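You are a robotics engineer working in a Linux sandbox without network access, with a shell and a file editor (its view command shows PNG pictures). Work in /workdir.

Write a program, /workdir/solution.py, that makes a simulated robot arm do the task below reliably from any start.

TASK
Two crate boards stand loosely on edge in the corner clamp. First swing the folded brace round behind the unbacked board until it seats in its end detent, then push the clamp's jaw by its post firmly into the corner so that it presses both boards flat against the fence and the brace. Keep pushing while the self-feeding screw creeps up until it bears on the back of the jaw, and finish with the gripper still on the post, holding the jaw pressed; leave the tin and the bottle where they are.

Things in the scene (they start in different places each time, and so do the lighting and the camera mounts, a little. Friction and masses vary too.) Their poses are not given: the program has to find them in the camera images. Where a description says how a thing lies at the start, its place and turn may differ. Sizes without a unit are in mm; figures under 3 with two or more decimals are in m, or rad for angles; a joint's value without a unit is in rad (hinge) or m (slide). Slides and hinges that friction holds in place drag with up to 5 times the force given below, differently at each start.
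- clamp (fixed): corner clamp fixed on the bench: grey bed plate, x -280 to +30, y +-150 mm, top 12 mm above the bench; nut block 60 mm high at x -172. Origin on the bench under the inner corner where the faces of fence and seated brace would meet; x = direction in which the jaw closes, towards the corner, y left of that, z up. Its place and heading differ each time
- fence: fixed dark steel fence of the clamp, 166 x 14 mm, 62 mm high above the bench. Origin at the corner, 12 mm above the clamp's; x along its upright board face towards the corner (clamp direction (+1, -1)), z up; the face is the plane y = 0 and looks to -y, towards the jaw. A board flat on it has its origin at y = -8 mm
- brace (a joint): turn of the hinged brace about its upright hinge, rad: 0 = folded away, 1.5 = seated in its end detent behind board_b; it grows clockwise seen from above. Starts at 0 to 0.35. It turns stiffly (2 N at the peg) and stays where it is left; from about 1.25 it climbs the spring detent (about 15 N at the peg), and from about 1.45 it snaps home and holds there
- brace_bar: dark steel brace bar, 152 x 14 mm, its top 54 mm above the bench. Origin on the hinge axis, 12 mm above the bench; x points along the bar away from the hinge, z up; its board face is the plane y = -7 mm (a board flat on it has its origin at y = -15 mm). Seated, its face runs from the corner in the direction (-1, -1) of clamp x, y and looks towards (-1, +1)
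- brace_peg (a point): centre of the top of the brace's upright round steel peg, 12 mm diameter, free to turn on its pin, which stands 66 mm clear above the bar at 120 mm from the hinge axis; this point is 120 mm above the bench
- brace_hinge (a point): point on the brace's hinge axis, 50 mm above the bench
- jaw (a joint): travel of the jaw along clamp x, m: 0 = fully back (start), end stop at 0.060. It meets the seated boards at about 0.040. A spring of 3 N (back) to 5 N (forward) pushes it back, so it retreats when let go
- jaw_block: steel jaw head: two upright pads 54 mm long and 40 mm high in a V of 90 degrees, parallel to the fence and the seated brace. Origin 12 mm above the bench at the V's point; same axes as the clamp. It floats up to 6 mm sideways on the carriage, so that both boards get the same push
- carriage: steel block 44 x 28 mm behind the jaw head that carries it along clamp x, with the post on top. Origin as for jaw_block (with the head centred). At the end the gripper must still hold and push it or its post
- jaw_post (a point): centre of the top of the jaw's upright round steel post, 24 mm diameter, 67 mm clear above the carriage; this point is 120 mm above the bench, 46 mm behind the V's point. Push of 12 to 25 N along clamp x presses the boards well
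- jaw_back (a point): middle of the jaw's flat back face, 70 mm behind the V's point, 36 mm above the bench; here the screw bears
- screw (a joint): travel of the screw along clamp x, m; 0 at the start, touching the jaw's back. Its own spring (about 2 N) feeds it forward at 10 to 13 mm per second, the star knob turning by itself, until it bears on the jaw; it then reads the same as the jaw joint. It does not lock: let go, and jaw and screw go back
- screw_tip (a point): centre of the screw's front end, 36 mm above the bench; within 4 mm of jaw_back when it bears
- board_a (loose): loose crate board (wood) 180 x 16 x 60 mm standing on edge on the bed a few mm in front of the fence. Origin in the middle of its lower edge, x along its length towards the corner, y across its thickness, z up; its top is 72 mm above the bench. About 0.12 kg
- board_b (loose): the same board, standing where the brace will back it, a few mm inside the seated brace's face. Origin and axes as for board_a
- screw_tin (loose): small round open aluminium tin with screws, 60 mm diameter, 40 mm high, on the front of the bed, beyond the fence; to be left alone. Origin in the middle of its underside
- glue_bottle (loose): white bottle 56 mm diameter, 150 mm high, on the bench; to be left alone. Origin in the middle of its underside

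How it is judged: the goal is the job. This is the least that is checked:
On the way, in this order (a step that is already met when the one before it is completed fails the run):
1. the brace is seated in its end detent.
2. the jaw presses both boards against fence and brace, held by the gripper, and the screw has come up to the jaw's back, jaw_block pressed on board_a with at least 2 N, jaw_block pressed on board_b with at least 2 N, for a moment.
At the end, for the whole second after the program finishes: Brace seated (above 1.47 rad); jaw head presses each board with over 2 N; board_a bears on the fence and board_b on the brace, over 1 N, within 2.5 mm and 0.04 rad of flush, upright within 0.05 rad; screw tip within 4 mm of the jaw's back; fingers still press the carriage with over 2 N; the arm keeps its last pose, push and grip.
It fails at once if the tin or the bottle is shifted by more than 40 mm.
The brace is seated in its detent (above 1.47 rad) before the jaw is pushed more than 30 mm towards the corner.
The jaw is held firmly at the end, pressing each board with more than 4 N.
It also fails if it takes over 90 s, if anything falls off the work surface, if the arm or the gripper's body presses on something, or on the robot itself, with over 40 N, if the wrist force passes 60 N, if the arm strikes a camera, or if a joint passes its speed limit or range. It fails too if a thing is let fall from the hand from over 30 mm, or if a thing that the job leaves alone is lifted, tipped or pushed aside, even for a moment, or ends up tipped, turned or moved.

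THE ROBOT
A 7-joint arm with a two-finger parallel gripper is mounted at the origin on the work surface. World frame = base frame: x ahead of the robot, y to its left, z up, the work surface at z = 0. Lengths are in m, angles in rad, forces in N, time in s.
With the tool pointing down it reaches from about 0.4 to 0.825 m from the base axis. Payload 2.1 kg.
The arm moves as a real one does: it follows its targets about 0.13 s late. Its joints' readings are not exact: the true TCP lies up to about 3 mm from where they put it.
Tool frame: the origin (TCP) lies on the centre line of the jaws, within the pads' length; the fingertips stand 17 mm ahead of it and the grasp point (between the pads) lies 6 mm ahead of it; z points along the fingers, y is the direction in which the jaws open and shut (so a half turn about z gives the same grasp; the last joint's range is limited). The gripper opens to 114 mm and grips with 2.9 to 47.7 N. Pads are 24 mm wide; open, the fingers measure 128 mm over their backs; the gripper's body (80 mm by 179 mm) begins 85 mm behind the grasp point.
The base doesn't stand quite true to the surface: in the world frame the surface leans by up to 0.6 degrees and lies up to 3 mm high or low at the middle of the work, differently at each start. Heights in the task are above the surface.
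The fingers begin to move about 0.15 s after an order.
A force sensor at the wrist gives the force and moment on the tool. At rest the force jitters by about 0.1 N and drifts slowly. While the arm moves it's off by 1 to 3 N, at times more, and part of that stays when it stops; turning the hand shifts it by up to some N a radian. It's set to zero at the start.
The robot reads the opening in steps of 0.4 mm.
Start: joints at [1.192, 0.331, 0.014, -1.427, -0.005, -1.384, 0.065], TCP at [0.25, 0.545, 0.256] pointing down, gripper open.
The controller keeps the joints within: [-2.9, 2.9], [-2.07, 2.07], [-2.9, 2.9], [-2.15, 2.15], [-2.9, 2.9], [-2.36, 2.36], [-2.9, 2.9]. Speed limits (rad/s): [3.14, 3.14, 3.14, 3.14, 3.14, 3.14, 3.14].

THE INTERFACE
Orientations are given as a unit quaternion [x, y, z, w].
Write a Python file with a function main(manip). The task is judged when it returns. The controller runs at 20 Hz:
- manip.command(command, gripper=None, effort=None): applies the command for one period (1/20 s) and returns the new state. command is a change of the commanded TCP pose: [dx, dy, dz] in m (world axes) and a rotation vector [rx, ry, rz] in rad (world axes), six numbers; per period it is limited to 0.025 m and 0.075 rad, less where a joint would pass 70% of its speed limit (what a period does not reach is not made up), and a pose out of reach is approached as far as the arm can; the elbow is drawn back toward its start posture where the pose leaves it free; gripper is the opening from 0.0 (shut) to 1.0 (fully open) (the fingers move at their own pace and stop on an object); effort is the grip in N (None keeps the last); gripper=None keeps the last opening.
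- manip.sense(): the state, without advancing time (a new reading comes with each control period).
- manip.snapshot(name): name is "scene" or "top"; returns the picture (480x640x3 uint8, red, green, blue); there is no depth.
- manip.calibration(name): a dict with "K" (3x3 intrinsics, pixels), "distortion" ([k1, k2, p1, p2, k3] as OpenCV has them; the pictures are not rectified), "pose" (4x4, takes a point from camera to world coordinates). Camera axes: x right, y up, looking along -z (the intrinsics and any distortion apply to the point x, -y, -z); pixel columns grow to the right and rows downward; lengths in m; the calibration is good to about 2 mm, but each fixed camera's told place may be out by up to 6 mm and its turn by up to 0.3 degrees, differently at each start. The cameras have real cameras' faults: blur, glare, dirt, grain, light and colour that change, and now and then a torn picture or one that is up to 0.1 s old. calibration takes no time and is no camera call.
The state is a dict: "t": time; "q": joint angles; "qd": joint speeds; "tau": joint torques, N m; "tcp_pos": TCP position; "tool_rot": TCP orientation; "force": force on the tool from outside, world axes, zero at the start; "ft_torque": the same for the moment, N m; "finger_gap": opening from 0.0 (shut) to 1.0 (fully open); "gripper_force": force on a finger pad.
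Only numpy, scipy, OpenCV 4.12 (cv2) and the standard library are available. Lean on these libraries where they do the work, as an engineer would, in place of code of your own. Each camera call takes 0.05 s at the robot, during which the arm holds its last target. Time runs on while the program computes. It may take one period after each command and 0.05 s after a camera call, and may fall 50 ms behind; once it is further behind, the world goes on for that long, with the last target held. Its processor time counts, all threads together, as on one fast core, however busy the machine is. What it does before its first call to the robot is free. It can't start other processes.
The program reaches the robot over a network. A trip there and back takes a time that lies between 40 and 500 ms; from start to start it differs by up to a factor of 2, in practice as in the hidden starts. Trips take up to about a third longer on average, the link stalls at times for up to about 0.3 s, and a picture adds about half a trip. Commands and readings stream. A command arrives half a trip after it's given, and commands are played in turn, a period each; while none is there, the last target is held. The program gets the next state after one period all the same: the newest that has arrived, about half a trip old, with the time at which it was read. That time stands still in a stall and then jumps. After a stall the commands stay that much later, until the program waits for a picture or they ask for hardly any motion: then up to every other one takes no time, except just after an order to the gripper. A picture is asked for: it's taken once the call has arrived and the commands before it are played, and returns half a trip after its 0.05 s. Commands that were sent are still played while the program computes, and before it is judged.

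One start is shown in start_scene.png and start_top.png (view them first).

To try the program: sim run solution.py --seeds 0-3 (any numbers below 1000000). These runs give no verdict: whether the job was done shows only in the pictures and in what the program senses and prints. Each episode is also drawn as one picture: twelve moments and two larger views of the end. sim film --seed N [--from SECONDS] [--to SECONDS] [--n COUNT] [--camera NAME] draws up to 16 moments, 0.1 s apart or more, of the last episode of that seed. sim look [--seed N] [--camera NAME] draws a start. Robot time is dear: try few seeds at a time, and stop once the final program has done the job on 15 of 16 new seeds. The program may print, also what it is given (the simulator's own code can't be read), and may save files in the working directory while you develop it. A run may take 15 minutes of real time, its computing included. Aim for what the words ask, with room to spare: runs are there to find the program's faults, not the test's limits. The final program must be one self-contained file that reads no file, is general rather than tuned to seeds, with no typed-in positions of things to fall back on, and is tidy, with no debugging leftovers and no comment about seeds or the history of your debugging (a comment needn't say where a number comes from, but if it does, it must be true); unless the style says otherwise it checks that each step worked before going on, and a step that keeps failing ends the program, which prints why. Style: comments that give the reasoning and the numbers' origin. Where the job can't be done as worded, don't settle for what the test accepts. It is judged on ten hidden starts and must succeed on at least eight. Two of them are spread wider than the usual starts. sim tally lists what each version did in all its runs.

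View /workdir/start_scene.png

View /workdir/start_top.png

```bash
cd /workdir; ls -la; sim --help; nproc; python3 -c "import cv2,scipy,numpy;print(cv2.__version__,scipy.__version__,numpy.__version__)"
```

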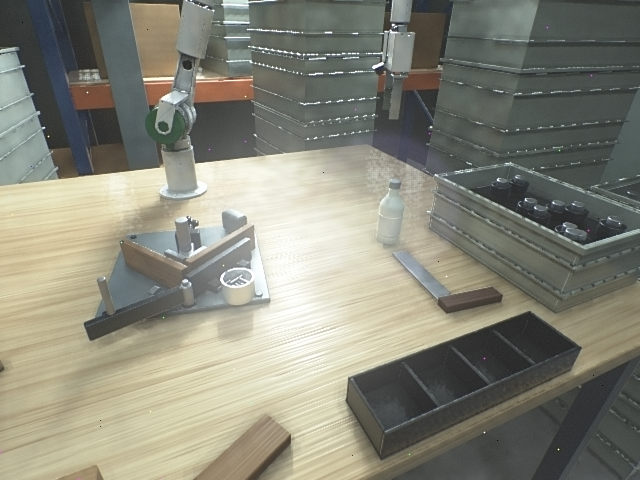

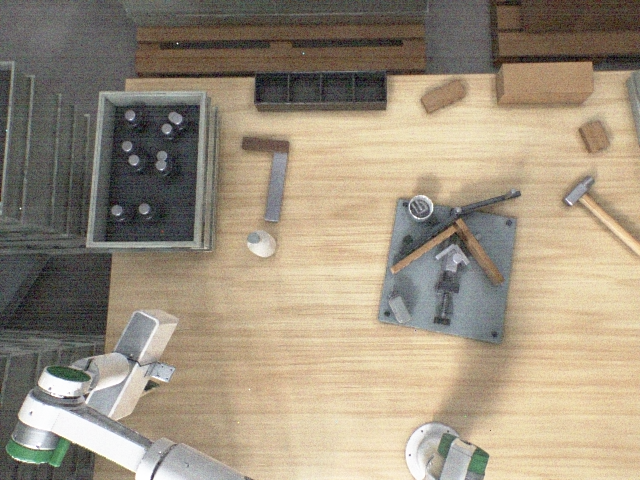

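```text
total 1052
drwxr-xr-x  3 agent agent   4096 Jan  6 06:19 .
drwxr-xr-x 23 root  root    4096 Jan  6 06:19 ..
drwxr-xr-x  2 agent agent   4096 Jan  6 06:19 pics
-rw-r--r--  1 agent agent 452379 Jan  1  1970 start_scene.png
-rw-r--r--  1 agent agent 609837 Jan  1  1970 start_top.png
usage: sim [-h] {run,look,film,tally} ...

positional arguments:
  {run,look,film,tally}

options:
  -h, --help            show this help message and exit
4
4.12.0 1.16.1 2.3.5
```

```bash
cd /workdir; for c in run look film tally; do sim $c --help; done; ls pics; python3 -c "
import cv2
for n,(x,y) in dict(top=(360,170),scene=(70,170)).items():
    im=cv2.imread(f'start_{n}.png'); cv2.imwrite(f'/tmp/z_{n}.png',cv2.resize(im[y:y+190,x:x+220],None,fx=5,fy=5,interpolation=cv2.INTER_CUBIC))
"
```

View /tmp/z_top.png

View /tmp/z_scene.png

```text
usage: sim run [-h] [--seeds SEEDS] [--film] program

positional arguments:
  program

options:
  -h, --help     show this help message and exit
  --seeds SEEDS
  --film
usage: sim look [-h] [--seed SEED] [--camera CAMERA]

options:
  -h, --help       show this help message and exit
  --seed SEED
  --camera CAMERA
usage: sim film [-h] [--seed SEED] [--from START] [--to STOP] [--n N]
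                [--camera CAMERA]

options:
  -h, --help       show this help message and exit
  --seed SEED
  --from START
  --to STOP
  --n N
  --camera CAMERA
usage: sim tally [-h] [program]

positional arguments:
  program

options:
  -h, --help  show this help message and exit
```

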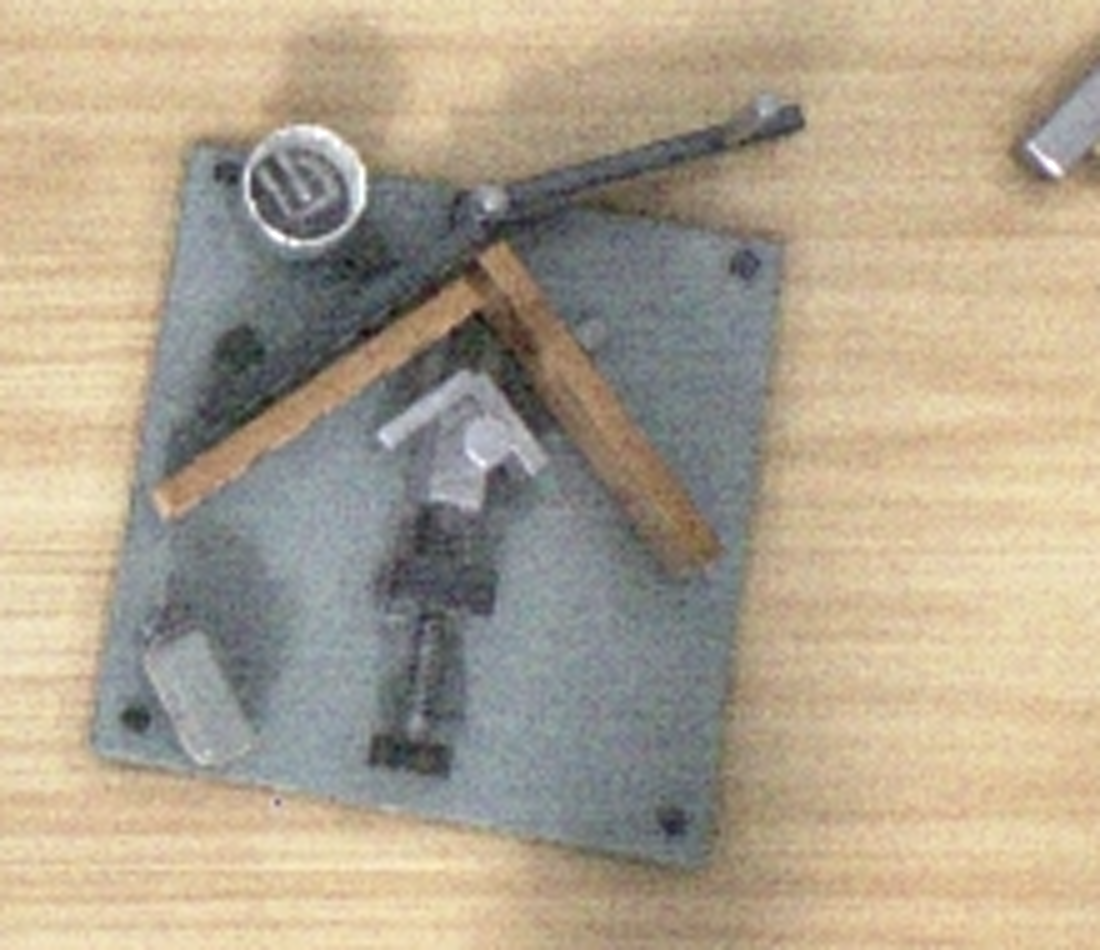

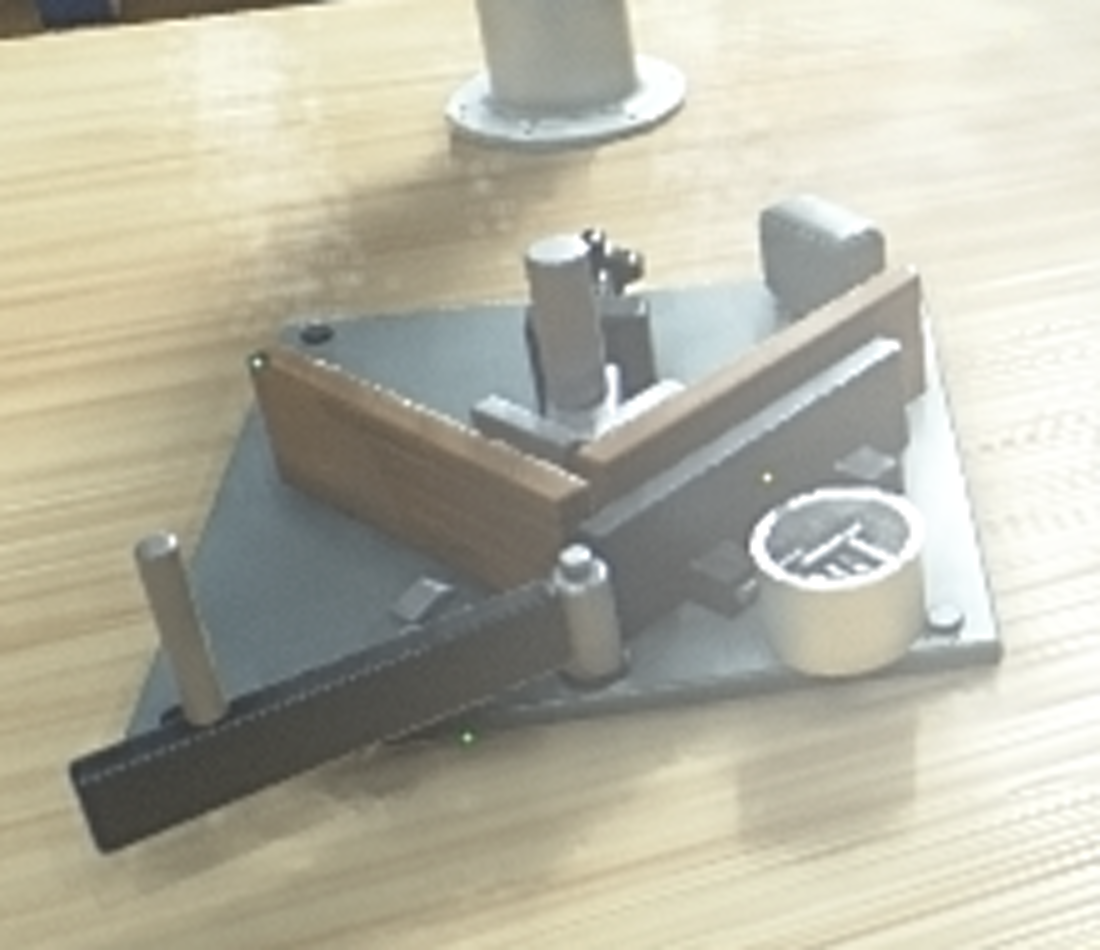

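```bash
cd /workdir; time sim look --seed 1; sim look --seed 1 --camera top; ls -la pics
mkdir -p data; cat > cap.py <<'E'
import numpy as np, time, pickle, os
def main(manip):
    d={}
    for n in ("top","scene"):
        d[n+"_cal"]=manip.calibration(n)
    d['s0']=manip.sense()
    for n in ("top","scene"):
        d[n]=[manip.snapshot(n) for _ in range(3)]
    d['s1']=manip.command([0]*6)
    print(d['top_cal'],d['scene_cal'],d['s0'],d['s1']['t'])
    k=len(os.listdir('/workdir/data'))
    pickle.dump(d,open(f'/workdir/data/c_{int(time.time()*1000)}_{os.getpid()}.pkl','wb'))
E
time sim run cap.py --seeds 0-1; ls data
```

```text
picture: /workdir/pics/look_1.png
picture: /workdir/pics/look_2.png
total 768
drwxr-xr-x 2 agent agent   4096 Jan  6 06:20 .
drwxr-xr-x 3 agent agent   4096 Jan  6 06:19 ..
-rw-r--r-- 1 agent agent 454718 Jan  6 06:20 look_1.png
-rw-r--r-- 1 agent agent 317698 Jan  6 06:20 look_2.png
seed 0: ran (3.76 s)
  peaks (forces smoothed over 0.04 s; joint_speed as a share of its limit): {'wrist_N': 0.01, 'joint_speed': 0.0}
  printed:
    {'K': array([[489.2,   0. , 350.7],
           [  0. , 489.2, 223.2],
           [  0. ,   0. ,   1. ]]), 'distortion': array([0.0271, 0.    , 0.    , 0.    , 0.    ]), 'pose': array([[ 0.010913  ,  0.98447794, -0.17516874,  0.34366147],
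           [-0.99992837,  0.00988297, -0.00675149,  0.15946687],
           [-0.0049155 ,  0.17522987,  0.98451528,  1.23621091],
           [ 0.        ,  0.        ,  0.        ,  1.        ]])} {'K': array([[381.24,   0.  , 312.84],
           [  0.  , 380.86, 238.35],
           [  0.  ,   0.  ,   1.  ]]), 'distortion': array([0., 0., 0., 0., 0.]), 'pose': array([[ 0.38391986, -0.46224146,  0.79933621,  1.14770844],
           [ 0.9232934 ,  0.18129059, -0.33861927, -0.09584789],
           [ 0.01161173,  0.86802451,  0.49638555,  0.47032416],
           [ 0.        ,  0.        ,  0.        ,  1.        ]])} {'t': 0.0, 'q': array([ 1.19186735e+00,  3.30596989e-01,  1.72607319e-02, -1.42729616e+00,
           -8.42966419e-05, -1.38034875e+00,  6.62633193e-02]), 'qd': array([-3.21797249e-03, -1.47971584e-03, -2.25059054e-03,  3.56192496e-05,
            1.43007865e-03,  4.97958688e-03,  8.99624446e-04]), 'tau': array([ 3.44709810e-02, -2.40599455e+01, -9.31950142e-01,  1.25097732e+01,
           -4.01195325e-01, -1.71183132e-02,  2.20979495e-02]), 'tcp_pos': array([0.24761787, 0.54779174, 0.25524274]), 'tool_rot': array([ 8.41373653e-01,  5.40444146e-01, -2.77118616e-04, -3.22871737e-03]), 'force': array([0., 0., 0.]), 'ft_torque': array([-0.00149639, -0.00096792, -0.0022508 ]), 'gripper_force': 0.0, 'finger_gap': 1.0014091949973578} 2.2167
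seed 1: ran (3.25 s)
  peaks (forces smoothed over 0.04 s; joint_speed as a share of its limit): {'wrist_N': 0.19, 'joint_speed': 0.0}
  printed:
    {'K': array([[489.2,   0. , 350.7],
           [  0. , 489.2, 223.2],
           [  0. ,   0. ,   1. ]]), 'distortion': array([0.0271, 0.    , 0.    , 0.    , 0.    ]), 'pose': array([[ 0.01435642,  0.98489832, -0.1725375 ,  0.35287417],
           [-0.99952384,  0.01884923,  0.02442942,  0.1876892 ],
           [ 0.02731269,  0.17210463,  0.98469996,  1.21695621],
           [ 0.        ,  0.        ,  0.        ,  1.        ]])} {'K': array([[381.24,   0.  , 312.84],
           [  0.  , 380.86, 238.35],
           [  0.  ,   0.  ,   1.  ]]), 'distortion': array([0., 0., 0., 0., 0.]), 'pose': array([[ 0.38833114, -0.48188802,  0.78548257,  1.13564644],
           [ 0.92129853,  0.22170246, -0.31946368, -0.07222137],
           [-0.0201977 ,  0.84772163,  0.53005669,  0.46482913],
           [ 0.        ,  0.        ,  0.        ,  1.        ]])} {'t': 0.0, 'q': array([ 1.19319985e+00,  3.34760745e-01,  1.73426963e-02, -1.42733325e+00,
            7.47658304e-05, -1.38034451e+00,  6.68134591e-02]), 'qd': array([ 0.00145851, -0.00055939,  0.00342619,  0.00280338,  0.00644947,
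            0.00085725,  0.00238516]), 'tau': array([-2.03145818e-01, -1.90952199e+01, -1.03896402e+00,  1.25695886e+01,
           -4.49823488e-01, -6.14449353e-03,  2.12423037e-02]), 'tcp_pos': array([0.2468575 , 0.54830485, 0.25271761]), 'tool_rot': array([ 0.84115336,  0.54078881, -0.00203998, -0.00207947]), 'force': array([0., 0., 0.]), 'ft_torque': array([ 0.00222111, -0.0050818 ,  0.0015035 ]), 'gripper_force': 0.0, 'finger_gap': 1.0014091949973578} 1.7833
seed 0 drawn, picture: /workdir/pics/film_2_0.png
seed 1 drawn, picture: /workdir/pics/film_2_1.png
2 run
c_1799216420367_1010.pkl
c_1799216421448_1009.pkl

real	0m2.489s
user	0m0.029s
sys	0m0.000s

real	0m7.606s
user	0m0.022s
sys	0m0.004s
```

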